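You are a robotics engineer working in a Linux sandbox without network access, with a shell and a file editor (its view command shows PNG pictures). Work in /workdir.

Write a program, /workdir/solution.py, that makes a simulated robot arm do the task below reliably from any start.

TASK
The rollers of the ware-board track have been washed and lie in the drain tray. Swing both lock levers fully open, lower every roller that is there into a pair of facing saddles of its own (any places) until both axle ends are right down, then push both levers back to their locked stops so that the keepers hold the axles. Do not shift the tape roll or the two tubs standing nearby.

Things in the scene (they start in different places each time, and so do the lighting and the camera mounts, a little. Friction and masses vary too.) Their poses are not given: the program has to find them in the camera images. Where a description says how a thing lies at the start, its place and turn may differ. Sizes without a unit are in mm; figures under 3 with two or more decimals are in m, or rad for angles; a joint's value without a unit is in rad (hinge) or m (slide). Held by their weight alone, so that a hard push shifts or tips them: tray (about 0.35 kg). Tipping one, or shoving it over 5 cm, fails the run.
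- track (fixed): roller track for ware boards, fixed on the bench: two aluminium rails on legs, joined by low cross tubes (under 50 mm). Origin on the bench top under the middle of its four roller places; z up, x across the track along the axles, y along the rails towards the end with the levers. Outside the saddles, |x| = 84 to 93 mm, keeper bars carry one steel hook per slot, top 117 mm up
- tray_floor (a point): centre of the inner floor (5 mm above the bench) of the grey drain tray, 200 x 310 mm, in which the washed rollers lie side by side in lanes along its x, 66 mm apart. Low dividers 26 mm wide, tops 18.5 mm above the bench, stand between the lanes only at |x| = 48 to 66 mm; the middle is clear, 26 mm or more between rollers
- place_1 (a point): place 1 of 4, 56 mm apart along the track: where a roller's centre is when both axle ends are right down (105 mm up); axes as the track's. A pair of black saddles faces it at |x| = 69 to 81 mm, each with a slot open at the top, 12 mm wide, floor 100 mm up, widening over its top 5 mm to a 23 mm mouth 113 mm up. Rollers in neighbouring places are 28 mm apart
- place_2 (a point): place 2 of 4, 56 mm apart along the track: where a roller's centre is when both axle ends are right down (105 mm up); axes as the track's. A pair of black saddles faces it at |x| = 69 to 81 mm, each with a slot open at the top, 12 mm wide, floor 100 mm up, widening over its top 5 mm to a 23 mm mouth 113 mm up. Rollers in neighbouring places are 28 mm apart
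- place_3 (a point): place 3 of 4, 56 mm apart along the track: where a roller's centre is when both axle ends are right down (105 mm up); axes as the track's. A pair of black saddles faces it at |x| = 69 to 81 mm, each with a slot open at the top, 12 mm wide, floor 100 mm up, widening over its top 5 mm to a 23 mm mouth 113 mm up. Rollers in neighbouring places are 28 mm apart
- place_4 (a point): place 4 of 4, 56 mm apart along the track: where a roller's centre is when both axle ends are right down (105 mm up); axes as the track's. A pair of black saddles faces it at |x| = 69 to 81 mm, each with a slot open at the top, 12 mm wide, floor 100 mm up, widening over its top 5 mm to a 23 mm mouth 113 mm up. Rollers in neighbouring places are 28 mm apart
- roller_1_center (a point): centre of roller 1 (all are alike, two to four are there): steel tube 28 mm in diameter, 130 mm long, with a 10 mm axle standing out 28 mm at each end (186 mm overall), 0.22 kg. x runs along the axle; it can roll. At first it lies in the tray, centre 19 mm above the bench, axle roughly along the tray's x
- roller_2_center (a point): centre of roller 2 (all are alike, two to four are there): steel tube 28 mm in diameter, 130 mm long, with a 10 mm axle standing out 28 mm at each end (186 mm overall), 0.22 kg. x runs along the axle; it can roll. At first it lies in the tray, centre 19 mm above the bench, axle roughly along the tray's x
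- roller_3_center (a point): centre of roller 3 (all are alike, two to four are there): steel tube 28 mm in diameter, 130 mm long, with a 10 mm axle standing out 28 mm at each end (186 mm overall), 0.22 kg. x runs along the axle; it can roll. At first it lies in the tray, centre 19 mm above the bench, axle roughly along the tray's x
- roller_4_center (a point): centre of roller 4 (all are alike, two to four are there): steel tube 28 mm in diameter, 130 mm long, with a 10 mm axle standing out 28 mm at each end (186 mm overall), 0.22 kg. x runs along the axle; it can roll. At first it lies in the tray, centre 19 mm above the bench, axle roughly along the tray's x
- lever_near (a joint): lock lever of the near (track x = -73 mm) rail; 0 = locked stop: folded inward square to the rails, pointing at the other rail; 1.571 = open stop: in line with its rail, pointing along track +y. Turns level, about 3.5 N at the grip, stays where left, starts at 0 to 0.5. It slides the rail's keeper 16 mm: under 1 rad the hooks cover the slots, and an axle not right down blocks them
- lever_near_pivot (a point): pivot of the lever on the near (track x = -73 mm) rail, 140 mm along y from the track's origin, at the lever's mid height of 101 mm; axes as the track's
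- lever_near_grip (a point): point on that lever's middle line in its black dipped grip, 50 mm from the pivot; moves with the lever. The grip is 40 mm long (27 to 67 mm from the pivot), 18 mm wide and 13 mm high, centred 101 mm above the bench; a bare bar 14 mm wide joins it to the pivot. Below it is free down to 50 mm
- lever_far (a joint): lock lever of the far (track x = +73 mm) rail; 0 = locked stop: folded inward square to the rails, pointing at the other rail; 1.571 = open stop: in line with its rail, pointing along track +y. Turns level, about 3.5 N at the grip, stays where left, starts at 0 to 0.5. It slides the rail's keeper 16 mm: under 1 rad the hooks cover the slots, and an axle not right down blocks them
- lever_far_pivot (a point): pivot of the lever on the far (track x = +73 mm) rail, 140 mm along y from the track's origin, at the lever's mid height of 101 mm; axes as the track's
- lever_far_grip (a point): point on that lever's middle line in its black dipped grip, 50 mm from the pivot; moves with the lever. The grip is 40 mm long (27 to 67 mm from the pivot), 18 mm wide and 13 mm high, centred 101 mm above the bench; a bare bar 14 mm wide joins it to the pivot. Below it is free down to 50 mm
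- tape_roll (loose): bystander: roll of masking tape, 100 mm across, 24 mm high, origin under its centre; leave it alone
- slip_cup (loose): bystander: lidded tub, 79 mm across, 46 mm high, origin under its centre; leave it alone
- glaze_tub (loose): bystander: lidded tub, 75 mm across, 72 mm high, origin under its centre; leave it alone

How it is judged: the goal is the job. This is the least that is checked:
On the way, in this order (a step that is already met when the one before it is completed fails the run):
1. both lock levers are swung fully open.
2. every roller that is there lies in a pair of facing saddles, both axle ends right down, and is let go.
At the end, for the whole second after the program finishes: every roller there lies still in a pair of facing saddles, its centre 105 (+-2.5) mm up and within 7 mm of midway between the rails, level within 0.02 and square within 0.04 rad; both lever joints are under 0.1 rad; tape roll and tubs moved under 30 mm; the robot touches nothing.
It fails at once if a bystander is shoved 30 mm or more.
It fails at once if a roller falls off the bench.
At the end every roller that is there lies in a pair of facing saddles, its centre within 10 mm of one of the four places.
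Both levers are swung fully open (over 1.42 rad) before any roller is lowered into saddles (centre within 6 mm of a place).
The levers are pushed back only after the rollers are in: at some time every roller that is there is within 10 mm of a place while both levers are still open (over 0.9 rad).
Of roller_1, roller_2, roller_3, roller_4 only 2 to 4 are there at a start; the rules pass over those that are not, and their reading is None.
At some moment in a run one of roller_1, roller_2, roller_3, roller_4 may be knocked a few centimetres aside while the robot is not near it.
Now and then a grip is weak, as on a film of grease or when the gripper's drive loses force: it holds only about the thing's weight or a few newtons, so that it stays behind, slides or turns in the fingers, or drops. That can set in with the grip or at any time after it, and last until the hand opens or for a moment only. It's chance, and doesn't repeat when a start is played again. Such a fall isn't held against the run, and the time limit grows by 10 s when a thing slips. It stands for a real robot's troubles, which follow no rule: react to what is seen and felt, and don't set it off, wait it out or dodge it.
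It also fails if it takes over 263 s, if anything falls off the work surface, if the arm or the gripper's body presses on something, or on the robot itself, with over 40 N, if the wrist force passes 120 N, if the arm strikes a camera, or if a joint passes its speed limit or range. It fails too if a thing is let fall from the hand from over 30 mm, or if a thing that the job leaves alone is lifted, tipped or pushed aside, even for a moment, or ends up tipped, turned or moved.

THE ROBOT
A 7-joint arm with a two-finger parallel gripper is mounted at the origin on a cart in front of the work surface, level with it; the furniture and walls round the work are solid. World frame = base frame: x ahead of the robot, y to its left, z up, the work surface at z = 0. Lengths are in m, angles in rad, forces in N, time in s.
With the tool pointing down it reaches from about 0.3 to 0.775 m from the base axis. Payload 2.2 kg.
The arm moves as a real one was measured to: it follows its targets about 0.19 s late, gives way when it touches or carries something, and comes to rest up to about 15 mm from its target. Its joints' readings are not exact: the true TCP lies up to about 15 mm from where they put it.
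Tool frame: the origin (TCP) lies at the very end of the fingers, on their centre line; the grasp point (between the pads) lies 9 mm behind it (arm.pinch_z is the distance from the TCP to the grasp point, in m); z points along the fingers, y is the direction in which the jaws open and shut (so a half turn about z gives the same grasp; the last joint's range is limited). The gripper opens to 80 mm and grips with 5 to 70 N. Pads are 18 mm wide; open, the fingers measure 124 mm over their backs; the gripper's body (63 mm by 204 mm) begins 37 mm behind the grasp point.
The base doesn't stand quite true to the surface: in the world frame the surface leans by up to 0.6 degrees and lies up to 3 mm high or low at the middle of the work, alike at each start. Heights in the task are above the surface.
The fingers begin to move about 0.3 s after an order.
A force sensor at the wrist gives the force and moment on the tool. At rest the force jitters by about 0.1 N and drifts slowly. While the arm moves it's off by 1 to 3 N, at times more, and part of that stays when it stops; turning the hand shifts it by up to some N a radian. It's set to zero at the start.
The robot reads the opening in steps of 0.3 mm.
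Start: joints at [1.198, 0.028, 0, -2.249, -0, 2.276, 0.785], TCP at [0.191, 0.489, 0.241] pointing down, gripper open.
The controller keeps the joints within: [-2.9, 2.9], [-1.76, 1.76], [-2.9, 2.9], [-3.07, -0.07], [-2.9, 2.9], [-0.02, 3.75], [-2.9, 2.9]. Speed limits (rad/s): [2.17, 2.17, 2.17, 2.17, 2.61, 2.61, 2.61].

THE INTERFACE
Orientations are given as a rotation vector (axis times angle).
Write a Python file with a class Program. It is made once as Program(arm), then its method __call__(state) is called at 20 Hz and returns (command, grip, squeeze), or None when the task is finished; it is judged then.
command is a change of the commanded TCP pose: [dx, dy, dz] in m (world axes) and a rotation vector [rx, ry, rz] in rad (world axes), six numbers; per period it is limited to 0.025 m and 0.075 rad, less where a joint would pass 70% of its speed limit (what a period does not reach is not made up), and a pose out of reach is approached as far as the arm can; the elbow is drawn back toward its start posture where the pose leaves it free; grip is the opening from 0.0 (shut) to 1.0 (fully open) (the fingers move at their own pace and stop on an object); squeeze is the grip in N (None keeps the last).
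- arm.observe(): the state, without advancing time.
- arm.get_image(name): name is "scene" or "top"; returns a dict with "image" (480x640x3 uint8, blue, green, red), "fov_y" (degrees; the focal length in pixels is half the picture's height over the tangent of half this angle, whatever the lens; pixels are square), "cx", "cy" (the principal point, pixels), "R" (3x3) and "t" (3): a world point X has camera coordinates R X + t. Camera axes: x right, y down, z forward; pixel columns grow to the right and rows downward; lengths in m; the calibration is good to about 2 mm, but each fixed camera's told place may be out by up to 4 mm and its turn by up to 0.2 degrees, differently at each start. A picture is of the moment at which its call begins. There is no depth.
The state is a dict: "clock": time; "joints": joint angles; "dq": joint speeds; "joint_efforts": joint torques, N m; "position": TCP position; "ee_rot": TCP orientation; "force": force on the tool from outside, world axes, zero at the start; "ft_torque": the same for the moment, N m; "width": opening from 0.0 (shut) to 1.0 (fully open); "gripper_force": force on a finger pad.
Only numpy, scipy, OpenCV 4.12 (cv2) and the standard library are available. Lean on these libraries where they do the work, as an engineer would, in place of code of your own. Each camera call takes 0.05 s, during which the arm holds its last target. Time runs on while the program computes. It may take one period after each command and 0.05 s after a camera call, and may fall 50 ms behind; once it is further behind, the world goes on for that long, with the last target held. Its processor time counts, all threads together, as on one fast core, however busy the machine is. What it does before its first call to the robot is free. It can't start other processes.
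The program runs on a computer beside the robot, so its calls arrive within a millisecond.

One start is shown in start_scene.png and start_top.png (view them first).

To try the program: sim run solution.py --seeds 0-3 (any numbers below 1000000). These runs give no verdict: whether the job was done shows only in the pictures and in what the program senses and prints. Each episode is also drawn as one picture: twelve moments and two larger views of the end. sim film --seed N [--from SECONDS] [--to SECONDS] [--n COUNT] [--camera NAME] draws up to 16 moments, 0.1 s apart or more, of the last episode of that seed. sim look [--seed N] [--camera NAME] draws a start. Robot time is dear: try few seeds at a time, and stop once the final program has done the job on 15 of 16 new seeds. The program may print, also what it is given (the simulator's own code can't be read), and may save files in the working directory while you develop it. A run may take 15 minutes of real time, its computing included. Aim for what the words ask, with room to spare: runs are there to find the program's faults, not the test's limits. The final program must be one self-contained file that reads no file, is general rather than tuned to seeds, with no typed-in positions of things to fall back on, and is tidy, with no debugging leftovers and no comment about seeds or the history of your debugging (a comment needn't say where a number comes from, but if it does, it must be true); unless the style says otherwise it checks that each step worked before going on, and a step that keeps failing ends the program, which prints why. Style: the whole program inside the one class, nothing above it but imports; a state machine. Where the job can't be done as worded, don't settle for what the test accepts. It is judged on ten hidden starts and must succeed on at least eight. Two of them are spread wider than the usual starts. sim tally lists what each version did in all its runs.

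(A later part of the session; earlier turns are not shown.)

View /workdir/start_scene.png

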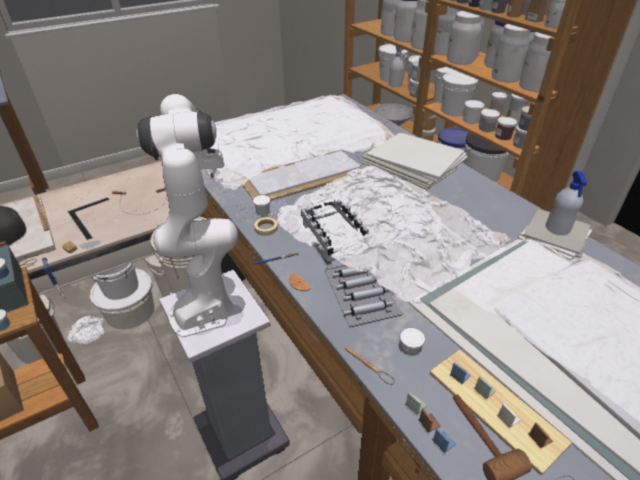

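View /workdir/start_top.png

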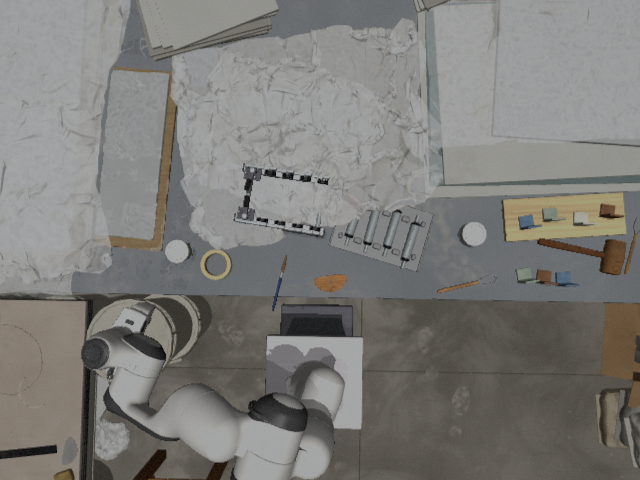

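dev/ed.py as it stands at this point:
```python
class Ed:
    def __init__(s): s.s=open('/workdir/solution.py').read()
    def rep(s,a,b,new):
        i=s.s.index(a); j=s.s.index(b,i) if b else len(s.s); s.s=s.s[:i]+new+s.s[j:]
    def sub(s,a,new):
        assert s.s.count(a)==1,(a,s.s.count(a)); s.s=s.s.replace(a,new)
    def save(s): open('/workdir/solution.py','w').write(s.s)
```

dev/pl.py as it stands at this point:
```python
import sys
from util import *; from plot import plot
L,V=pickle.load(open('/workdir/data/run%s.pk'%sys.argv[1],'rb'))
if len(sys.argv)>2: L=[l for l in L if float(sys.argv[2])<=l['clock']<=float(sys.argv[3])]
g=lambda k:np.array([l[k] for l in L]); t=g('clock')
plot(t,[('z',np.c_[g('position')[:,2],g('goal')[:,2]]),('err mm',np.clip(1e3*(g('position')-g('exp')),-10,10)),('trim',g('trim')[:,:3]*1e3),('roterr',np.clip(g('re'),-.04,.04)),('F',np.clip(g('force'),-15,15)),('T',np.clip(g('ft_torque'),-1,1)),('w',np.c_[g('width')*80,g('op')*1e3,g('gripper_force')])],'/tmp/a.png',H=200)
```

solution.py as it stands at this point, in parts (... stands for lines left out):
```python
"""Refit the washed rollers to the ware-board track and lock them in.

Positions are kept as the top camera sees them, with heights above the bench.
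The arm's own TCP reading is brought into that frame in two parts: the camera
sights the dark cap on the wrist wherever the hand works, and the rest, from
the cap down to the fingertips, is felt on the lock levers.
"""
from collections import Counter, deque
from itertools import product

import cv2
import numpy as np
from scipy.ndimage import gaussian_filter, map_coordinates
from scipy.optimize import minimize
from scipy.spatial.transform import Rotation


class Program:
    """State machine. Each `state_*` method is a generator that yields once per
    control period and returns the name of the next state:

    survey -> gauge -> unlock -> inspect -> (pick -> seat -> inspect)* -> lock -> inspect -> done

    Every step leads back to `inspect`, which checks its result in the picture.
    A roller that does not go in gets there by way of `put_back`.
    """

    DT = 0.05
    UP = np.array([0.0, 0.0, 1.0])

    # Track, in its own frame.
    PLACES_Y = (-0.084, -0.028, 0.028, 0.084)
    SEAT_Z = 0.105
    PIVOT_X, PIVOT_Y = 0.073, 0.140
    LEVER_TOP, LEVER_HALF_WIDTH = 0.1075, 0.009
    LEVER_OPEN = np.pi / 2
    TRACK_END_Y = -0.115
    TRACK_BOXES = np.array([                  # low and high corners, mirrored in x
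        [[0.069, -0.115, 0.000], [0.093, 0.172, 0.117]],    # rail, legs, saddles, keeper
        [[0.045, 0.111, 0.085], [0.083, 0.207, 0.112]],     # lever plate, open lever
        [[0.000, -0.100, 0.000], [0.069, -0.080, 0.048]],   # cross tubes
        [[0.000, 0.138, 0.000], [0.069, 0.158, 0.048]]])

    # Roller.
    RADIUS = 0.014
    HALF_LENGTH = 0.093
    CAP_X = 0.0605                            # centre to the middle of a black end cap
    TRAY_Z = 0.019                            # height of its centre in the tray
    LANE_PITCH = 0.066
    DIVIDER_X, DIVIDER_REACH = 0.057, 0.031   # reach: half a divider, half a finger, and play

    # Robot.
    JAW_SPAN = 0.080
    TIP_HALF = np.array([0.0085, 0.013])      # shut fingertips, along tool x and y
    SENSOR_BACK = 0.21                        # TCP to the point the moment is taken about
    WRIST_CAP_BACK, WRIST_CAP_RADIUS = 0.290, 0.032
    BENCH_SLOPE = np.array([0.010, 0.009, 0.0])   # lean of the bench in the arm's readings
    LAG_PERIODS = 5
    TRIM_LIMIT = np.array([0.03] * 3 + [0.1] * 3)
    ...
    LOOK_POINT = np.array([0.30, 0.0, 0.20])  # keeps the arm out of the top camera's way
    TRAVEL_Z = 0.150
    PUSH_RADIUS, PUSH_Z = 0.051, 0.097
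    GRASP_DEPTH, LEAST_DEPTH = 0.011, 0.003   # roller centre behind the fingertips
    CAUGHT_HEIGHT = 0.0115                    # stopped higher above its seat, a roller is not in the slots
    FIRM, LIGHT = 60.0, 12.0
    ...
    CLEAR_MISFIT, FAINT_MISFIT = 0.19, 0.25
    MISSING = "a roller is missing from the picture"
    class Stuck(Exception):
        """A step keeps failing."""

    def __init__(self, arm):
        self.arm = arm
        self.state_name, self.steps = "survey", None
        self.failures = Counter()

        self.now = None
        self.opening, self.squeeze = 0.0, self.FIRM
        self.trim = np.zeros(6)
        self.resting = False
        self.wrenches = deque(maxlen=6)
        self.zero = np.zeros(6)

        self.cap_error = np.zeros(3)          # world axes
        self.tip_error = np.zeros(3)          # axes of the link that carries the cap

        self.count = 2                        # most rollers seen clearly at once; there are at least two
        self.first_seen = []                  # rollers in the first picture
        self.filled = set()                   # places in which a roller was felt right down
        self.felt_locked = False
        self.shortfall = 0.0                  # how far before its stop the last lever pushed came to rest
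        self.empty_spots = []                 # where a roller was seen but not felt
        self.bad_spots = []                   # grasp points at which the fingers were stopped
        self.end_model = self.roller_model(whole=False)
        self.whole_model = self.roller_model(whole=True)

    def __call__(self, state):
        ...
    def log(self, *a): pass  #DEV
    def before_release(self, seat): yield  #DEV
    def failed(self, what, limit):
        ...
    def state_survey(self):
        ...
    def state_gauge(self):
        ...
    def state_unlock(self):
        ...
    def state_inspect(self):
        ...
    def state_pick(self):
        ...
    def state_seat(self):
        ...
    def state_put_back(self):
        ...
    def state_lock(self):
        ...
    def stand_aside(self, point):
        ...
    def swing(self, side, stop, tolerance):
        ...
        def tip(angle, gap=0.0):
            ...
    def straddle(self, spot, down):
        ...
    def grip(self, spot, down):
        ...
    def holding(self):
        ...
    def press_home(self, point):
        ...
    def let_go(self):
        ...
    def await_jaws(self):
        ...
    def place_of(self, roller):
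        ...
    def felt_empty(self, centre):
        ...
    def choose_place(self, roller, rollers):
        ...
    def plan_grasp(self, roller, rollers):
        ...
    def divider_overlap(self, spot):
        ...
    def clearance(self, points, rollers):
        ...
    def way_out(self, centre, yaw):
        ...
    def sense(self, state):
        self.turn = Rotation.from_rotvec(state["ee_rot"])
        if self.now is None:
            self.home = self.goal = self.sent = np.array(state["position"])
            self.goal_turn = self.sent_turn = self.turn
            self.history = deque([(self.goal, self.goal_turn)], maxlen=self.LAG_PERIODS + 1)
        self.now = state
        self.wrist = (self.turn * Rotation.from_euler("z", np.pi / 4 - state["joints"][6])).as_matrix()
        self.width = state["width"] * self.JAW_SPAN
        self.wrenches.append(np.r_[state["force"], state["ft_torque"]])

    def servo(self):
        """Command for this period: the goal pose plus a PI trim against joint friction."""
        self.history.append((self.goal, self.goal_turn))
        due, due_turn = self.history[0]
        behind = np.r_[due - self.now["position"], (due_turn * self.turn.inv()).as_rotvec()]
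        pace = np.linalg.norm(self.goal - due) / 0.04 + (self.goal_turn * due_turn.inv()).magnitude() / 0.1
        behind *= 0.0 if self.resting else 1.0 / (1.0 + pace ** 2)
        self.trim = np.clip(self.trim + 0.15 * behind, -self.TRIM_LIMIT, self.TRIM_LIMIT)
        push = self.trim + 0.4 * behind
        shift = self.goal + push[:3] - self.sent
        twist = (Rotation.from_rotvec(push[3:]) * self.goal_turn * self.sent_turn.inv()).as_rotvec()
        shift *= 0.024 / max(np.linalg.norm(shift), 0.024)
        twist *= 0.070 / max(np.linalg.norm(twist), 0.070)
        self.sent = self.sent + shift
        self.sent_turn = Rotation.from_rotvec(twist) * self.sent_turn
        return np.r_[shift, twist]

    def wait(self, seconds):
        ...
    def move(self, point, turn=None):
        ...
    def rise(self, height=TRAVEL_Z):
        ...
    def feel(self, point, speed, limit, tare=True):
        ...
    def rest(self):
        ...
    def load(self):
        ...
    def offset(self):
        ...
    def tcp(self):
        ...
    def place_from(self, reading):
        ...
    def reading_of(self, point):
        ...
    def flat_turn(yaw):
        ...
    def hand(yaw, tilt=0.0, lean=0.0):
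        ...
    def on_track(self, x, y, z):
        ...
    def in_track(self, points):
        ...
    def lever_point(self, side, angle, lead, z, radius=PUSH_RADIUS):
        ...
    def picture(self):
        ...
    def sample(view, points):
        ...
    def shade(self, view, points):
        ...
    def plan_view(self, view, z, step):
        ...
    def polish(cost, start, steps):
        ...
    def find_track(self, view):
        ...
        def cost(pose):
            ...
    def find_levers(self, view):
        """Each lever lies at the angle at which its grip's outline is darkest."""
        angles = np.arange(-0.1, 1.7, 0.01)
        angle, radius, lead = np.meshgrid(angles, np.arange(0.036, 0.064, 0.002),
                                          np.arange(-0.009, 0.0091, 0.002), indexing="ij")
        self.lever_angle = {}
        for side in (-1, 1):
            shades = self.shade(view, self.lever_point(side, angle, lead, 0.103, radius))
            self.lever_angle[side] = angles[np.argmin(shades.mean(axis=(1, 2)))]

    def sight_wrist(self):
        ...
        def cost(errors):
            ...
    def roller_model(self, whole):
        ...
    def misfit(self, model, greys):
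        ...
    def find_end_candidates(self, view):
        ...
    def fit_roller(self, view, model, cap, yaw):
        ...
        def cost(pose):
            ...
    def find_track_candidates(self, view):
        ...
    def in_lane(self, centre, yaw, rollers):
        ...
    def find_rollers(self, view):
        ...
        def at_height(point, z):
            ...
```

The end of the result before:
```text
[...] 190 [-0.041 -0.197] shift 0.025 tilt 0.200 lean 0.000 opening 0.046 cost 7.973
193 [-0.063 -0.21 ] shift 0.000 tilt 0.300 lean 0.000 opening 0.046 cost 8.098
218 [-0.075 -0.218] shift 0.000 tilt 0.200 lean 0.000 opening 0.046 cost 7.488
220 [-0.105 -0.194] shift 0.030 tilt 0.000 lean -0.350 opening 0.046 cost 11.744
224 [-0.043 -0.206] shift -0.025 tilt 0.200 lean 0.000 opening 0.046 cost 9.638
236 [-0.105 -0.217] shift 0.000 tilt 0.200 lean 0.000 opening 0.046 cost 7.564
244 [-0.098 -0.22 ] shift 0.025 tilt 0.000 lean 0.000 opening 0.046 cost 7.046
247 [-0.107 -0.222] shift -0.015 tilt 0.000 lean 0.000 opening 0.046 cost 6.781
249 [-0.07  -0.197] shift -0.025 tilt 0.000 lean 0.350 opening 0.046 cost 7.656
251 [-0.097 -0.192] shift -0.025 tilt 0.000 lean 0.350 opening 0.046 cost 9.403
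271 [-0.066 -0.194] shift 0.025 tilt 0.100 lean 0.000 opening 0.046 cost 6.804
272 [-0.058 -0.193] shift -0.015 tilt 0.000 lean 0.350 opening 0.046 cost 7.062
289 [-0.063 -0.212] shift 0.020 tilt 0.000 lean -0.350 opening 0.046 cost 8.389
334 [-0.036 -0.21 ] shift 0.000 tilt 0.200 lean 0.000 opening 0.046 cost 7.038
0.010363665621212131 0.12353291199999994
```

```bash
cd /workdir/dev && cat > e5.py <<'E'
from ed import Ed
e=Ed()
e.s=e.s[e.s.index('from collections'):]
e.sub('''    """State machine. Each `state_*` method is a generator that yields once per
    control period and returns the name of the next state:
''','''    """Refits the washed rollers to the ware-board track and locks them in.

    A state machine. Each `state_*` method is a generator that yields once per
    control period and returns the name of the next state:
''')
e.sub('''    Every step leads back to `inspect`, which checks its result in the picture.
    A roller that does not go in gets there by way of `put_back`.
''','''    Each step is checked by touch as it is done, and by `inspect` in the picture.
    A roller that does not go in is laid down again in `put_back`.

    Positions are kept as the top camera sees them, with heights above the bench.
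    The arm's own TCP reading is brought into that frame in two parts: the camera
    sights the dark cap on the wrist wherever the hand works, and the rest, from
    the cap down to the fingertips, is felt on the lock levers.
''')
e.rep("        self.now = None\n","        self.end_model =",'''        # Arm: the latest state, the goal pose and the pose commanded so far.
        self.now = self.turn = self.wrist = self.width = None
        self.home = self.goal = self.goal_turn = self.sent = self.sent_turn = None
        self.history = deque(maxlen=self.LAG_PERIODS + 1)
        self.opening, self.squeeze = 0.0, self.FIRM
        self.trim = np.zeros(6)
        self.resting = False
        self.wrenches = deque(maxlen=6)
        self.zero = np.zeros(6)
        self.cap_error = np.zeros(3)          # world axes
        self.tip_error = np.zeros(3)          # axes of the link that carries the cap

        # Track and levers (side -1 is near, +1 is far).
        self.origin = self.yaw = self.axes = None
        self.lever_angle = {}
        self.felt_locked = False
        self.shortfall = 0.0                  # how far before its stop the last lever pushed came to rest

        # Rollers.
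        self.count = 2                        # most rollers seen clearly at once; there are at least two
        self.first_seen = []                  # rollers in the first picture
        self.filled = set()                   # places in which a roller was felt right down
        self.empty_spots = []                 # where a roller was seen but not felt
        self.bad_spots = []                   # grasp points at which the fingers were stopped
        self.grasp = self.place = self.in_hand = self.put_back_pose = None
        self.groping = False                  # the roller to be picked is not to be seen
''')
e.sub("self.history = deque([(self.goal, self.goal_turn)], maxlen=self.LAG_PERIODS + 1)","self.history.append((self.goal, self.goal_turn))")
e.sub("        self.lever_angle = {}\n        for side","        for side")
e.sub("    # Roller.\n","    # Rollers and tray.\n")
e.sub("    TRAY_Z = 0.019                            # height of its centre in the tray","    TRAY_Z = 0.019                            # height of a roller's centre in the tray")
e.sub("    DIVIDER_X, DIVIDER_REACH = 0.057, 0.031   # reach:","    DIVIDER_X, DIVIDER_REACH = 0.057, 0.031   # reach:")
e.save()
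E
python3 e5.py; cp ../solution.py master.py; grep -v '#DEV' master.py > ../solution.py; cd ..; awk 'length>120{print FILENAME": "FNR": "length}' solution.py; python3 -m pyflakes solution.py 2>&1 | head; python3 - <<'E'
import re
s=open('/workdir/solution.py').read()
for n in set(re.findall(r'\b[A-Z][A-Z_]{2,}\b',s))|set(re.findall(r'def (\w+)',s)):
    if len(re.findall(r'\b'+n+r'\b',s))<2 and not n.startswith(('state_','__')): print('once:',n)
E
sed -n 1,135p solution.py; grep -n -i 'seed\|debug\|dbg\|log(' solution.py
```

```bash
cd /workdir && sim run solution.py --seeds 1000-1003
```

```text
once: TM_CCOEFF_NORMED
once: MORPH_BLACKHAT
from collections import Counter, deque
from itertools import product

import cv2
import numpy as np
from scipy.ndimage import gaussian_filter, map_coordinates
from scipy.optimize import minimize
from scipy.spatial.transform import Rotation


class Program:
    """Refits the washed rollers to the ware-board track and locks them in.

    A state machine. Each `state_*` method is a generator that yields once per
    control period and returns the name of the next state:

    survey -> gauge -> unlock -> inspect -> (pick -> seat -> inspect)* -> lock -> inspect -> done

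    Each step is checked by touch as it is done, and by `inspect` in the picture.
    A roller that does not go in is laid down again in `put_back`.

    Positions are kept as the top camera sees them, with heights above the bench.
    The arm's own TCP reading is brought into that frame in two parts: the camera
    sights the dark cap on the wrist wherever the hand works, and the rest, from
    the cap down to the fingertips, is felt on the lock levers.
    """

    DT = 0.05
    UP = np.array([0.0, 0.0, 1.0])

    # Track, in its own frame.
    PLACES_Y = (-0.084, -0.028, 0.028, 0.084)
    SEAT_Z = 0.105
    PIVOT_X, PIVOT_Y = 0.073, 0.140
    LEVER_TOP, LEVER_HALF_WIDTH = 0.1075, 0.009
    LEVER_OPEN = np.pi / 2
    TRACK_END_Y = -0.115
    TRACK_BOXES = np.array([                  # low and high corners, mirrored in x
        [[0.069, -0.115, 0.000], [0.093, 0.172, 0.117]],    # rail, legs, saddles, keeper
        [[0.045, 0.111, 0.085], [0.083, 0.207, 0.112]],     # lever plate, open lever
        [[0.000, -0.100, 0.000], [0.069, -0.080, 0.048]],   # cross tubes
        [[0.000, 0.138, 0.000], [0.069, 0.158, 0.048]]])

    # Rollers and tray.
    RADIUS = 0.014
    HALF_LENGTH = 0.093
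    CAP_X = 0.0605                            # centre to the middle of a black end cap
    TRAY_Z = 0.019                            # height of a roller's centre in the tray
    LANE_PITCH = 0.066
    DIVIDER_X, DIVIDER_REACH = 0.057, 0.031   # reach: half a divider, half a finger, and play

    # Robot.
    JAW_SPAN = 0.080
    TIP_HALF = np.array([0.0085, 0.013])      # shut fingertips, along tool x and y
    SENSOR_BACK = 0.21                        # TCP to the point the moment is taken about
    WRIST_CAP_BACK, WRIST_CAP_RADIUS = 0.290, 0.032
    BENCH_SLOPE = np.array([0.010, 0.009, 0.0])   # lean of the bench in the arm's readings
    LAG_PERIODS = 5
    TRIM_LIMIT = np.array([0.03] * 3 + [0.1] * 3)

    # Motion.
    LOOK_POINT = np.array([0.30, 0.0, 0.20])  # keeps the arm out of the top camera's way
    TRAVEL_Z = 0.150
    PUSH_RADIUS, PUSH_Z = 0.051, 0.097
    GRASP_DEPTH, LEAST_DEPTH = 0.011, 0.003   # roller centre behind the fingertips
    CAUGHT_HEIGHT = 0.0115                    # stopped higher above its seat, a roller is not in the slots
    FIRM, LIGHT = 60.0, 12.0

    # Vision: worst fit taken for a roller, and worst taken where one is likely, subject to touch.
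    CLEAR_MISFIT, FAINT_MISFIT = 0.19, 0.25

    MISSING = "a roller is missing from the picture"

    class Stuck(Exception):
        """A step keeps failing."""

    def __init__(self, arm):
        self.arm = arm
        self.state_name, self.steps = "survey", None
        self.failures = Counter()

        # Arm: the latest state, the goal pose and the pose commanded so far.
        self.now = self.turn = self.wrist = self.width = None
        self.home = self.goal = self.goal_turn = self.sent = self.sent_turn = None
        self.history = deque(maxlen=self.LAG_PERIODS + 1)
        self.opening, self.squeeze = 0.0, self.FIRM
        self.trim = np.zeros(6)
        self.resting = False
        self.wrenches = deque(maxlen=6)
        self.zero = np.zeros(6)
        self.cap_error = np.zeros(3)          # world axes
        self.tip_error = np.zeros(3)          # axes of the link that carries the cap

        # Track and levers (side -1 is near, +1 is far).
        self.origin = self.yaw = self.axes = None
        self.lever_angle = {}
        self.felt_locked = False
        self.shortfall = 0.0                  # how far before its stop the last lever pushed came to rest

        # Rollers.
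        self.count = 2                        # most rollers seen clearly at once; there are at least two
        self.first_seen = []                  # rollers in the first picture
        self.filled = set()                   # places in which a roller was felt right down
        self.empty_spots = []                 # where a roller was seen but not felt
        self.bad_spots = []                   # grasp points at which the fingers were stopped
        self.grasp = self.place = self.in_hand = self.put_back_pose = None
        self.groping = False                  # the roller to be picked is not to be seen
        self.end_model = self.roller_model(whole=False)
        self.whole_model = self.roller_model(whole=True)

    def __call__(self, state):
        self.sense(state)
        while self.state_name != "done":
            if self.steps is None:
                self.steps = getattr(self, "state_" + self.state_name)()
            try:
                next(self.steps)
                return self.servo(), self.opening / self.JAW_SPAN, self.squeeze
            except StopIteration as end:
                self.state_name, self.steps = end.value, None
            except self.Stuck as reason:
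                print(f"giving up in state '{self.state_name}': {reason}")
                self.state_name = "done"
        return None

    def failed(self, what, limit):
        """Report a failed step; end the program when it has failed `limit` times."""
        self.failures[what] += 1
        if self.failures[what] >= limit:
            raise self.Stuck(f"{what} ({limit} times)")
        print(f"{self.now['clock']:.1f} s: {what}; trying again")

    # ---------------------------------------------------------------- states

    def state_survey(self):
631:        return np.log(self.sample(view, points) + 10.0)
656:        image = np.log(image + 10.0)
745:        dark = cv2.morphologyEx(cv2.blur(np.log(image + 10.0), (2, 2)), cv2.MORPH_BLACKHAT, np.ones((7, 7))) > 0.25
```

```text
seed 1000: ran (76.3 s, 3.75 s of it while the program computed)
  peaks (forces smoothed over 0.04 s; joint_speed as a share of its limit): {'wrist_N': 15.71, 'joint_speed': 0.51}
  printed:
    2 rollers are seated and both levers are locked
seed 1001: ran (94.6 s, 3.9 s of it while the program computed)
  peaks (forces smoothed over 0.04 s; joint_speed as a share of its limit): {'wrist_N': 15.83, 'joint_speed': 0.5}
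  printed:
    3 rollers are seated and both levers are locked
seed 1002: ran (92.34 s, 3.59 s of it while the program computed)
  peaks (forces smoothed over 0.04 s; joint_speed as a share of its limit): {'wrist_N': 18.18, 'joint_speed': 0.48}
  printed:
    3 rollers are seated and both levers are locked
seed 1003: ran (96.41 s, 6.66 s of it while the program computed)
  peaks (forces smoothed over 0.04 s; joint_speed as a share of its limit): {'wrist_N': 15.0, 'joint_speed': 0.53}
  printed:
    3 rollers are seated and both levers are locked
seed 1000 drawn, picture: /workdir/pics/film_66_1000.png
seed 1001 drawn, picture: /workdir/pics/film_66_1001.png
seed 1002 drawn, picture: /workdir/pics/film_66_1002.png
seed 1003 drawn, picture: /workdir/pics/film_66_1003.png
4 run
```

View /workdir/pics/film_66_1000.png

```bash
cd /workdir && sim tally | tail -2; sed -n 135,345p solution.py
```

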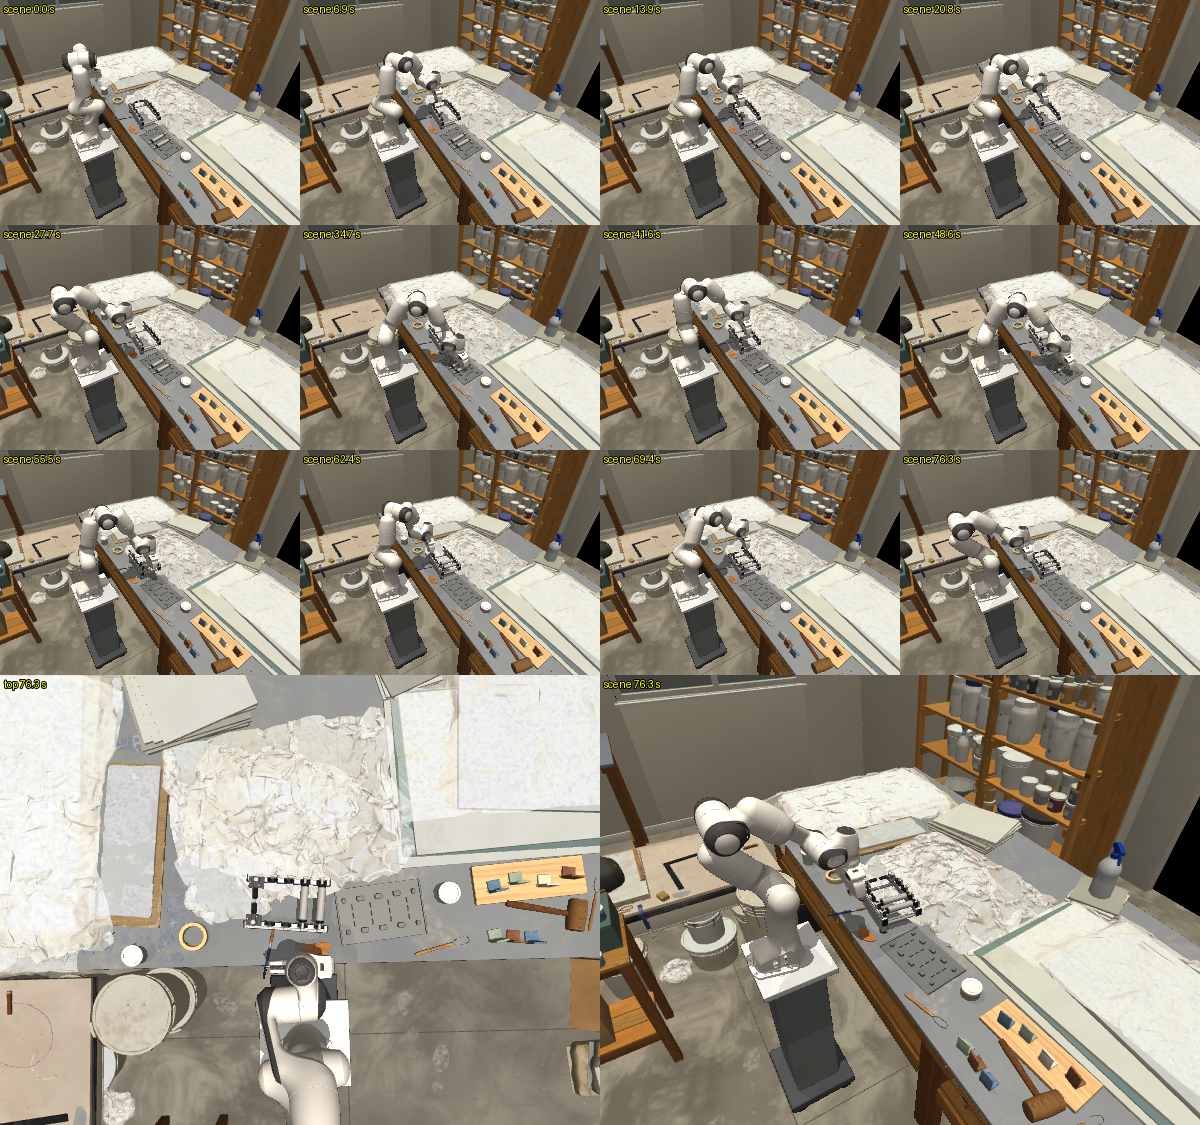

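```text
version 18, dev/run.py: 4 runs, on seeds 193,220,249,251; peak wrist force 18 N, highest fall 0 mm, largest shift of a thing to be left alone 9 mm
version 19, solution.py as it stands: 4 runs, on seeds 1000-1003; peak wrist force 18 N, highest fall 0 mm, largest shift of a thing to be left alone 7 mm
    def state_survey(self):
        """Find the track and its levers, and count the rollers."""
        if self.failures:
            yield from self.stand_aside(self.home)
        yield from self.wait(0.1)
        view = self.picture()
        if not self.find_track(view):
            self.failed("the track is not to be seen", 3)
            return "survey"
        self.find_levers(view)
        self.first_seen = self.find_rollers(view)
        return "gauge"

    def state_gauge(self):
        """Feel the arm's error in z on the near lever's top, and in y at its locked stop."""
        top = self.lever_point(-1, self.lever_angle[-1], 0.0, self.LEVER_TOP)
        yield from self.rise()
        yield from self.move(top + 0.045 * self.UP, self.hand(self.yaw))
        yield from self.wait(0.3)
        self.sight_wrist()
        yield from self.move(top + 0.035 * self.UP)
        if not (yield from self.feel(top - 0.020 * self.UP, 0.025, 4.0)):
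            self.failed("the fingers missed the lever's top", 3)
            return "gauge"
        self.tip_error += (self.LEVER_TOP - self.tcp[2]) * self.UP @ self.wrist
        if not (yield from self.swing(-1, 0.0, tolerance=0.014)):
            self.failed("the near lever's locked stop was not felt", 3)
            return "survey"
        return "unlock"

    def state_unlock(self):
        """Swing both levers open; their open stops give the arm's error in x."""
        for side in (-1, 1):
            if self.lever_angle[side] < 1.47:
                yield from self.swing(side, self.LEVER_OPEN, tolerance=0.014)
        return "inspect"

    def state_inspect(self):
        """Stand aside, look at the levers and the rollers, and choose the next step.

        If a roller is missing, look again with the arm elsewhere; then grope for it in the
        tray's lanes, since the far side of the tray may be covered.
        """
        yield from self.stand_aside(self.home if self.failures[self.MISSING] == 1 else self.LOOK_POINT)
        view = self.picture()
        self.find_levers(view)
        rollers = self.find_rollers(view)
        loose = [roller for roller in rollers if self.place_of(roller) not in self.filled]
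        if len(self.filled) + len(loose) > self.count:      # a seated roller may have been knocked out
            self.filled &= {self.place_of(roller) for roller in rollers}
        if len(self.filled) == len(self.PLACES_Y) or (len(self.filled) >= self.count and not loose):
            if not self.felt_locked or max(self.lever_angle.values()) > 0.12:
                return "lock"
            print(f"{len(self.filled)} rollers are seated and both levers are locked")
            return "done"
        if loose and min(self.lever_angle.values()) < 1.45:
            self.failed("a lever is not fully open", 4)
            return "unlock"
        self.groping = not loose
        if self.groping:
            self.failed(self.MISSING, 8)
            lanes = [roller for roller in self.first_seen if not self.felt_empty(roller[0])]
            if not lanes or self.failures[self.MISSING] == 1:
                return "inspect"
            loose = [max(lanes, key=lambda roller: roller[0][0])]
        self.grasp = min((self.plan_grasp(roller, rollers) for roller in loose), key=lambda plan: plan["cost"])
        self.place = self.choose_place(self.grasp["roller"], rollers)
        return "pick"

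    def state_pick(self):
        """Feel for the roller's top with shut fingers, then straddle, grip and lift it."""
        (centre, yaw), shift = self.grasp["roller"], self.grasp["shift"]
        hand = self.hand(yaw, self.grasp["tilt"], self.grasp["lean"])
        along, _, inward = self.hand(yaw, self.grasp["tilt"]).as_matrix().T
        down = hand.as_matrix()[:, 2]
        spot = centre + shift * along
        above = spot + max(self.TRAVEL_Z - spot[2], 0.060) * down / down[2]

        yield from self.move(above, hand)
        yield from self.wait(0.25)
        if not (yield from self.feel(spot - 0.055 * down, 0.10, 8.0)):
            self.sight_wrist()
            yield from self.move(spot - 0.052 * down)
            if not (yield from self.feel(spot + 0.002 * down, 0.025, 3.5)):
                self.empty_spots.append(centre)
                self.failed("no roller was felt where it was expected", 7)
                yield from self.move(above)
                return "inspect"
        sunk = (self.tcp - spot) @ inward + self.RADIUS + self.TIP_HALF[0] * abs(down @ along)
        centre, spot = centre + sunk * inward, spot + sunk * inward
        if self.place_of(self.grasp["roller"]) is not None and abs(centre[2] - self.SEAT_Z) < 0.0025:
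            self.filled.add(self.place_of(self.grasp["roller"]))
            return "inspect"

        if not ((yield from self.straddle(spot, down)) and (yield from self.grip(spot, down))):
            yield from self.move(above)
            return "inspect"
        self.in_hand = hand.inv().apply(centre - self.tcp) * [1.0, 0.0, 1.0]

        clear = self.way_out(centre, yaw)
        if clear.any():
            yield from self.move(spot + 0.012 * self.UP)
            yield from self.feel(spot + 0.012 * self.UP + clear, 0.04, 12.0)
        if self.groping:
            yield from self.move(spot + 0.025 * self.UP)
            clear = -0.040 * np.sign(along[0]) * along      # towards the robot, into view
        self.put_back_pose = hand, spot + clear + self.GRASP_DEPTH * down, above + clear
        yield from self.move(above + clear)
        return "put_back" if self.groping else "seat"

    def state_seat(self):
        """Carry the roller over its place, lower it until it is right down, and let go."""
        hand = self.hand(self.yaw, lean=self.grasp["lean"])
        seat = self.on_track(0.0, self.PLACES_Y[self.place], self.SEAT_Z) - hand.apply(self.in_hand)
        across, forward, _ = self.axes.T
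        if self.holding():
            yield from self.move(seat + 0.050 * self.UP, hand)
            yield from self.wait(0.2)
            self.sight_wrist()
            yield from self.move(seat + 0.045 * self.UP)
        for sidestep in (0.004, 0.005) + (0.006,) * 6:
            if self.holding():
                yield from self.feel(seat - 0.007 * self.UP, 0.022, 3.5)
                if 0.002 < self.tcp[2] - seat[2] < self.CAUGHT_HEIGHT:
                    yield from self.feel(seat - 0.007 * self.UP, 0.015, 6.0, tare=False)
                yield from self.wait(0.15)
            if not self.holding():
                self.failed("a roller slipped from the fingers", 6)
                return "inspect"
            height = self.tcp[2] - seat[2]
            if not self.CAUGHT_HEIGHT < height < 0.030:
                break
            # The tube's end has caught on top of a saddle; the moment tells on which.
            seat += sidestep * np.sign(self.load()[1] @ forward) * across
            yield from self.move(np.r_[seat[:2], self.tcp[2] + 0.022])
        swung_through = height < -0.004 and abs(self.load()[1] @ forward) > 0.15
        if height > self.CAUGHT_HEIGHT or swung_through:
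            return "put_back"
        if height > 0.003:
            yield from self.press_home(seat)
        right_down = self.holding() and abs(self.tcp[2] - seat[2]) < 0.003
        yield from self.let_go()
        if right_down:
            self.filled.add(self.place)
        else:
            self.failed("a roller was not felt right down in its saddles", 5)
        return "inspect"

    def state_put_back(self):
        """Lay down a roller that does not go in, or was found by touch alone, to be gripped afresh."""
        hand, point, above = self.put_back_pose
        yield from self.rise(self.TRAVEL_Z + 0.020)
        yield from self.move(above + 0.020 * self.UP, hand)
        yield from self.wait(0.3)
        yield from self.feel(point, 0.05, 6.0)
        yield from self.press_home(point)
        yield from self.let_go()
        yield from self.move(above)
        if not self.groping:
            self.failed("a roller does not go into its saddles", 3)
        return "inspect"

    def state_lock(self):
        """Push both levers to their locked stops; if one is blocked, check every roller anew."""
        if self.felt_locked:
            self.failed("a lever is short of its locked stop", 3)
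        for side in (-1, 1):
            self.felt_locked = yield from self.swing(side, 0.0, tolerance=0.0035)
            if not self.felt_locked:
                self.failed("a lever could not be locked", 3)
                if self.shortfall > 0.012:
                    self.filled.clear()
                break
        return "inspect"

    # ---------------------------------------------------------------- skills

    def stand_aside(self, point):
        yield from self.rise()
        self.opening = 0.0
        yield from self.move(point, self.hand(0.0))
        yield from self.wait(0.2)

    def swing(self, side, stop, tolerance):
        """Push a lever to the stop at angle `stop` with the shut fingertips. Returns whether
        the stop was felt within `tolerance` of its place; if so, the difference corrects the arm."""
        margin = tolerance / 2 + 0.006
        start = self.lever_angle[side]
        way = 1.0 if stop > 0.0 else -1.0

        def tip(angle, gap=0.0):
            reach = self.LEVER_HALF_WIDTH + self.TIP_HALF @ np.abs([np.sin(angle), np.cos(angle)])
            return self.lever_point(side, angle, -way * (reach + gap), self.PUSH_Z)

        yield from self.rise(self.PUSH_Z + 0.035)
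        yield from self.move(tip(start, margin) + 0.035 * self.UP, self.hand(self.yaw))
        yield from self.wait(0.25)
        self.sight_wrist()
        self.shortfall = 0.0
        if (yield from self.feel(tip(start, margin), 0.04, 6.0)):
            return False
        for angle in np.arange(start - way * margin / self.PUSH_RADIUS, stop - way * 0.2, way * 0.8 * self.DT):
            self.goal = self.reading_of(tip(angle))
            yield
            if np.linalg.norm(self.load()[0][:2]) > 16.0:
                break
        else:
            yield from self.feel(tip(stop, -0.020), 0.015, 10.0, tare=False)
        normal = tip(stop, -1.0) - tip(stop)
        self.shortfall = (tip(stop) - self.tcp) @ normal
        reached = abs(self.shortfall) < tolerance
```

```bash
cd /workdir && md5sum solution.py && sim run solution.py --seeds 1004-1007; sim tally | tail -1
```

```text
c2c074ff5ff47d75caa4ce4fb296d5f4  solution.py
seed 1004: ran (101.22 s, 5.92 s of it while the program computed)
  peaks (forces smoothed over 0.04 s; joint_speed as a share of its limit): {'wrist_N': 17.48, 'joint_speed': 0.53}
  printed:
    3 rollers are seated and both levers are locked
seed 1005: ran (104.69 s, 5.49 s of it while the program computed)
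  peaks (forces smoothed over 0.04 s; joint_speed as a share of its limit): {'wrist_N': 17.45, 'joint_speed': 0.49}
  printed:
    51.1 s: a roller slipped from the fingers; trying again
    3 rollers are seated and both levers are locked
seed 1006: ran (76.68 s, 3.18 s of it while the program computed)
  peaks (forces smoothed over 0.04 s; joint_speed as a share of its limit): {'wrist_N': 16.68, 'joint_speed': 0.5}
  printed:
    2 rollers are seated and both levers are locked
seed 1007: ran (113.28 s, 5.38 s of it while the program computed)
  peaks (forces smoothed over 0.04 s; joint_speed as a share of its limit): {'wrist_N': 15.13, 'joint_speed': 0.53}
  printed:
    4 rollers are seated and both levers are locked
seed 1004 drawn, picture: /workdir/pics/film_70_1004.png
seed 1005 drawn, picture: /workdir/pics/film_70_1005.png
seed 1006 drawn, picture: /workdir/pics/film_70_1006.png
seed 1007 drawn, picture: /workdir/pics/film_70_1007.png
4 run
version 19, solution.py as it stands: 8 runs, on seeds 1000-1007; peak wrist force 18 N, highest fall 0 mm, largest shift of a thing to be left alone 7 mm
```

```bash
cd /workdir && sim run solution.py --seeds 1008-1011; sim tally | tail -1
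```

```text
seed 1008: ran (97.04 s, 4.59 s of it while the program computed)
  peaks (forces smoothed over 0.04 s; joint_speed as a share of its limit): {'wrist_N': 16.8, 'joint_speed': 0.51}
  printed:
    3 rollers are seated and both levers are locked
seed 1009: ran (110.59 s, 5.59 s of it while the program computed)
  peaks (forces smoothed over 0.04 s; joint_speed as a share of its limit): {'wrist_N': 15.1, 'joint_speed': 0.5}
  printed:
    4 rollers are seated and both levers are locked
seed 1010: ran (95.73 s, 4.28 s of it while the program computed)
  peaks (forces smoothed over 0.04 s; joint_speed as a share of its limit): {'wrist_N': 16.5, 'joint_speed': 0.51}
  printed:
    3 rollers are seated and both levers are locked
seed 1011: ran (97.22 s, 6.17 s of it while the program computed)
  peaks (forces smoothed over 0.04 s; joint_speed as a share of its limit): {'wrist_N': 15.03, 'joint_speed': 0.53}
  printed:
    3 rollers are seated and both levers are locked
seed 1008 drawn, picture: /workdir/pics/film_74_1008.png
seed 1009 drawn, picture: /workdir/pics/film_74_1009.png
seed 1010 drawn, picture: /workdir/pics/film_74_1010.png
seed 1011 drawn, picture: /workdir/pics/film_74_1011.png
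4 run
version 19, solution.py as it stands: 12 runs, on seeds 1000-1011; peak wrist force 18 N, highest fall 0 mm, largest shift of a thing to be left alone 7 mm
```

```bash
cd /workdir && sim run solution.py --seeds 1012-1015; sim tally | tail -1; python3 - <<'E'
import cv2,glob,numpy as np
ims=[]
for s in range(1000,1016):
    im=cv2.imread(glob.glob('/workdir/pics/film_*_%d.png'%s)[0])[675:,:600]
    im=cv2.resize(im[140:300,170:500],None,fx=1.5,fy=1.5,interpolation=cv2.INTER_CUBIC); cv2.putText(im,str(s),(3,18),0,.6,(0,0,255),2); ims.append(im)
cv2.imwrite('/tmp/a.png',np.vstack([np.hstack(ims[i:i+4]) for i in range(0,16,4)]))
E
```

View /tmp/a.png

```text
seed 1012: ran (77.96 s, 4.26 s of it while the program computed)
  peaks (forces smoothed over 0.04 s; joint_speed as a share of its limit): {'wrist_N': 14.92, 'joint_speed': 0.53}
  printed:
    2 rollers are seated and both levers are locked
seed 1013: ran (108.27 s, 4.27 s of it while the program computed)
  peaks (forces smoothed over 0.04 s; joint_speed as a share of its limit): {'wrist_N': 16.73, 'joint_speed': 0.5}
  printed:
    4 rollers are seated and both levers are locked
seed 1014: ran (96.38 s, 5.43 s of it while the program computed)
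  peaks (forces smoothed over 0.04 s; joint_speed as a share of its limit): {'wrist_N': 15.0, 'joint_speed': 0.52}
  printed:
    3 rollers are seated and both levers are locked
seed 1015: ran (79.42 s, 4.37 s of it while the program computed)
  peaks (forces smoothed over 0.04 s; joint_speed as a share of its limit): {'wrist_N': 18.3, 'joint_speed': 0.5}
  printed:
    2 rollers are seated and both levers are locked
seed 1012 drawn, picture: /workdir/pics/film_78_1012.png
seed 1013 drawn, picture: /workdir/pics/film_78_1013.png
seed 1014 drawn, picture: /workdir/pics/film_78_1014.png
seed 1015 drawn, picture: /workdir/pics/film_78_1015.png
4 run
version 19, solution.py as it stands: 16 runs, on seeds 1000-1015; peak wrist force 18 N, highest fall 0 mm, largest shift of a thing to be left alone 7 mm
```

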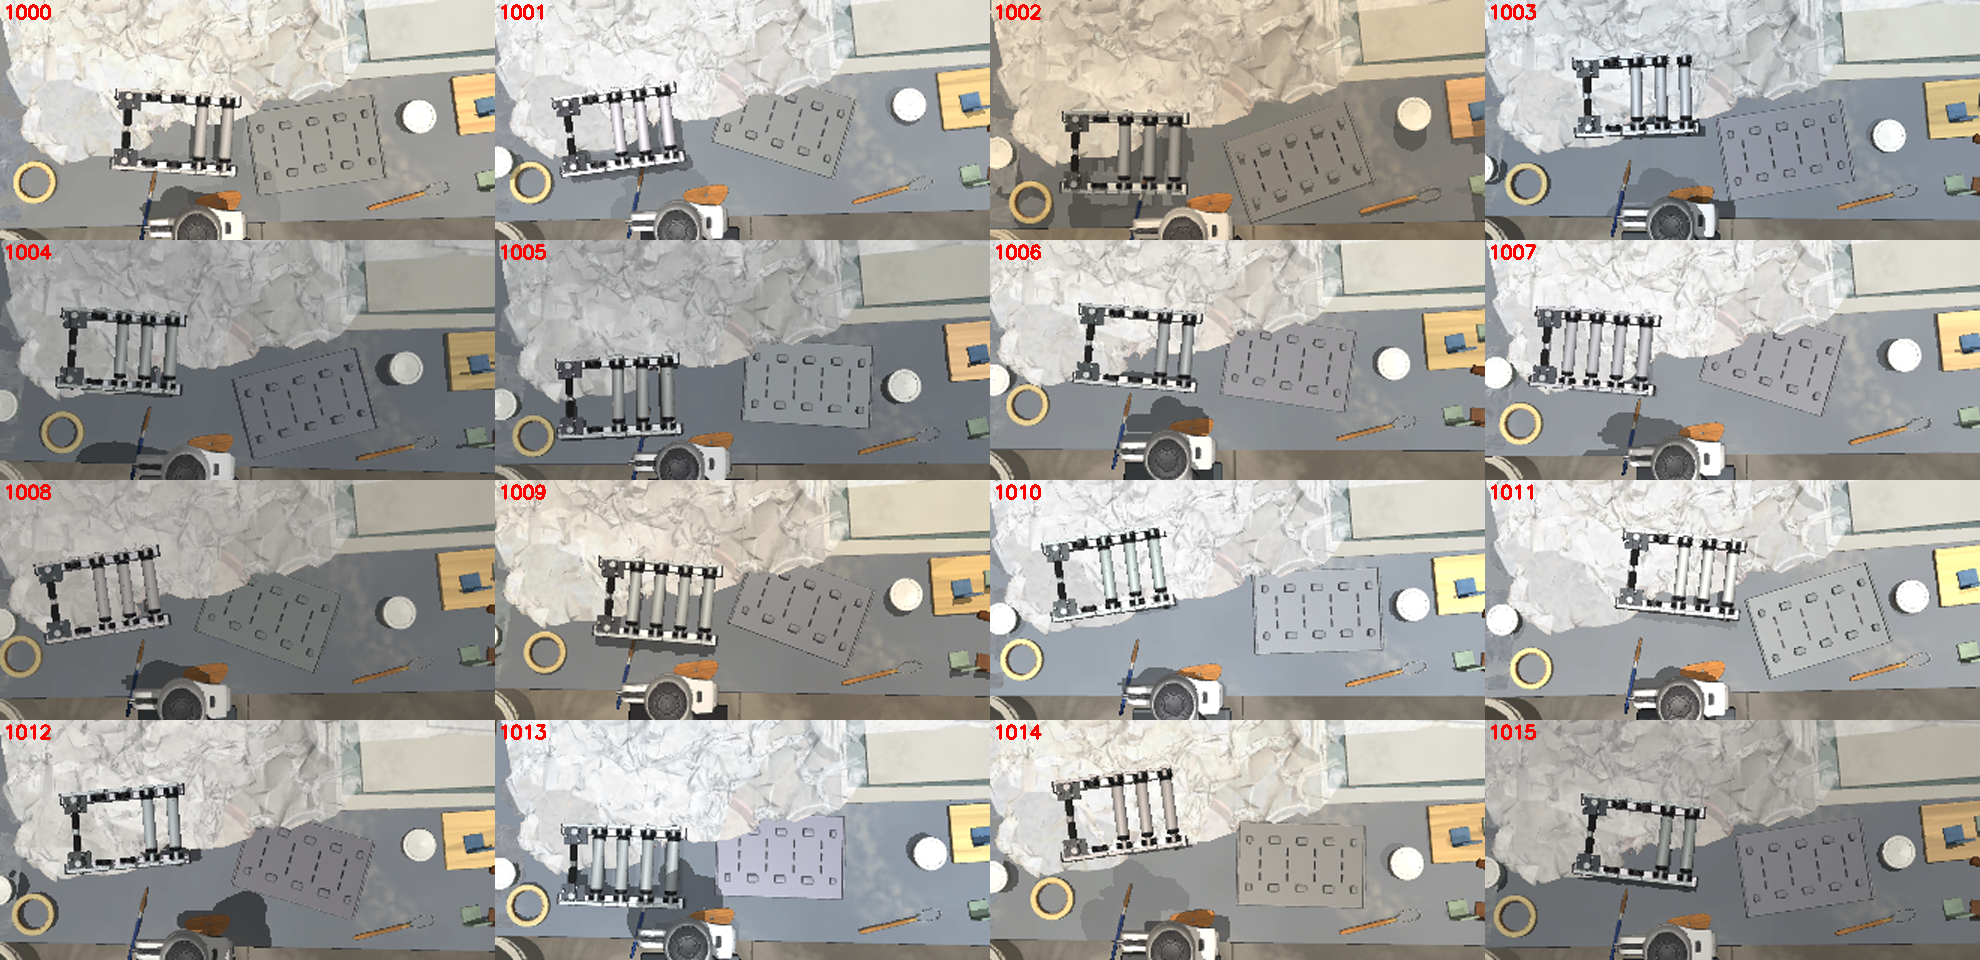

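```bash
cd /workdir && md5sum solution.py && python3 - <<'E'
import cv2,glob,numpy as np,subprocess
ims=[]
for s in range(1000,1016):
    p=subprocess.run(['sim','look','--seed',str(s),'--camera','top'],capture_output=True,text=True).stdout.split()[-1]
    a=cv2.resize(cv2.imread(p),(600,450),interpolation=cv2.INTER_AREA)
    b=cv2.imread(glob.glob('/workdir/pics/film_*_%d.png'%s)[0])[675:,:600]
    d=cv2.convertScaleAbs(cv2.absdiff(a,b),alpha=3)[150:310,100:500]
    d=cv2.resize(d,None,fx=1.2,fy=1.2); cv2.putText(d,str(s),(3,18),0,.6,(0,0,255),2); ims.append(d)
cv2.imwrite('/tmp/a.png',np.vstack([np.hstack(ims[i:i+4]) for i in range(0,16,4)]))
E
```

View /tmp/a.png

```text
c2c074ff5ff47d75caa4ce4fb296d5f4  solution.py
```

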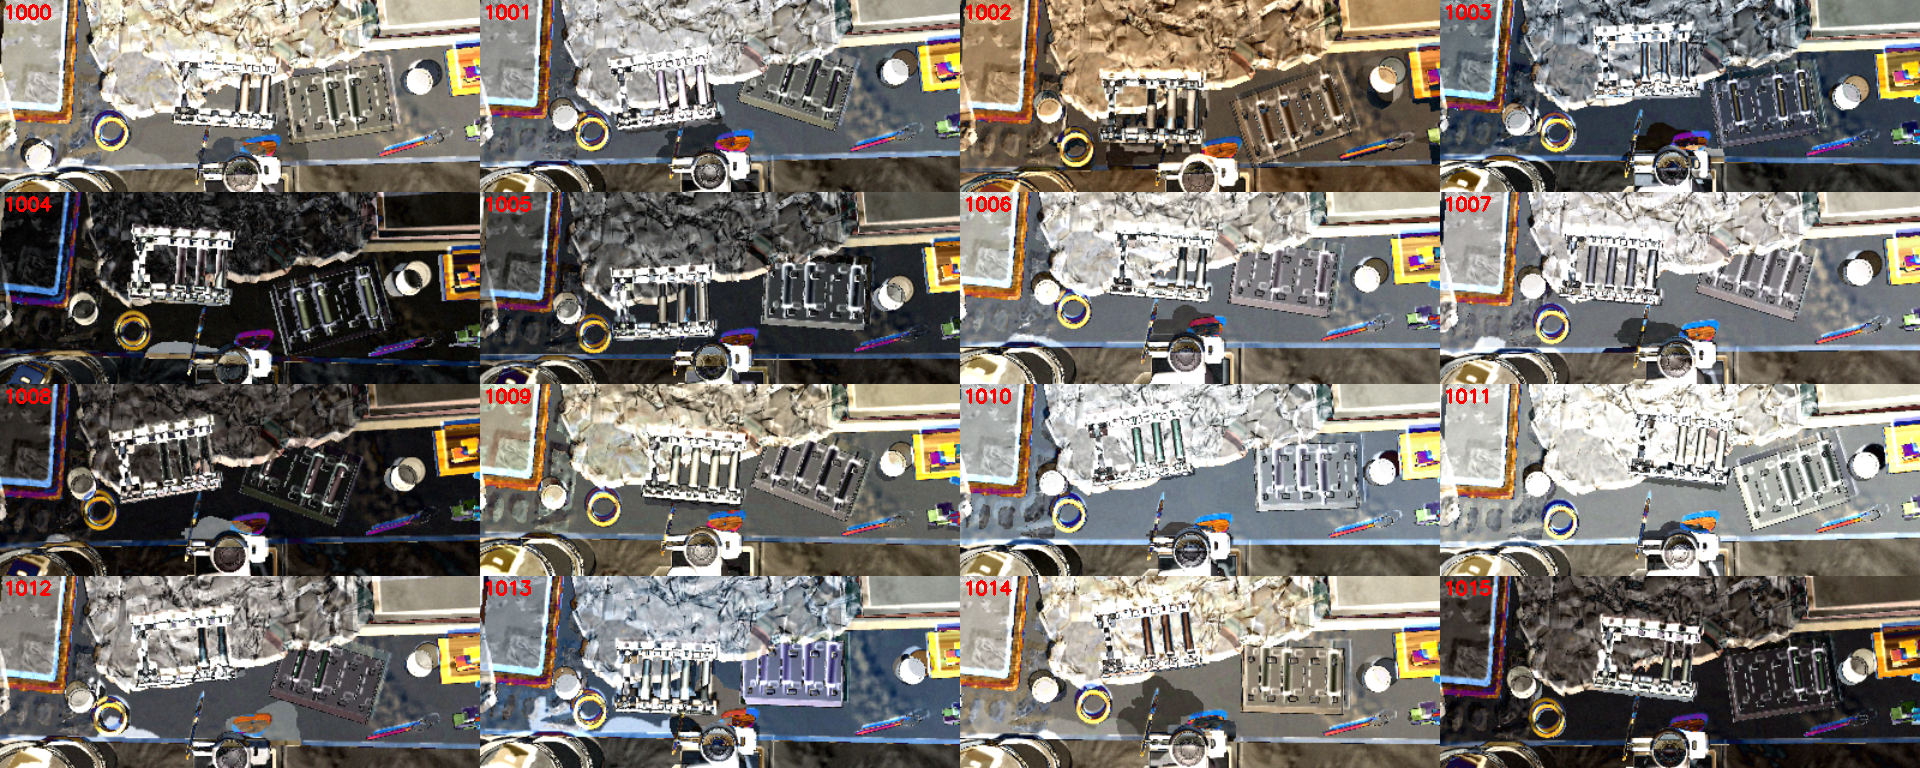

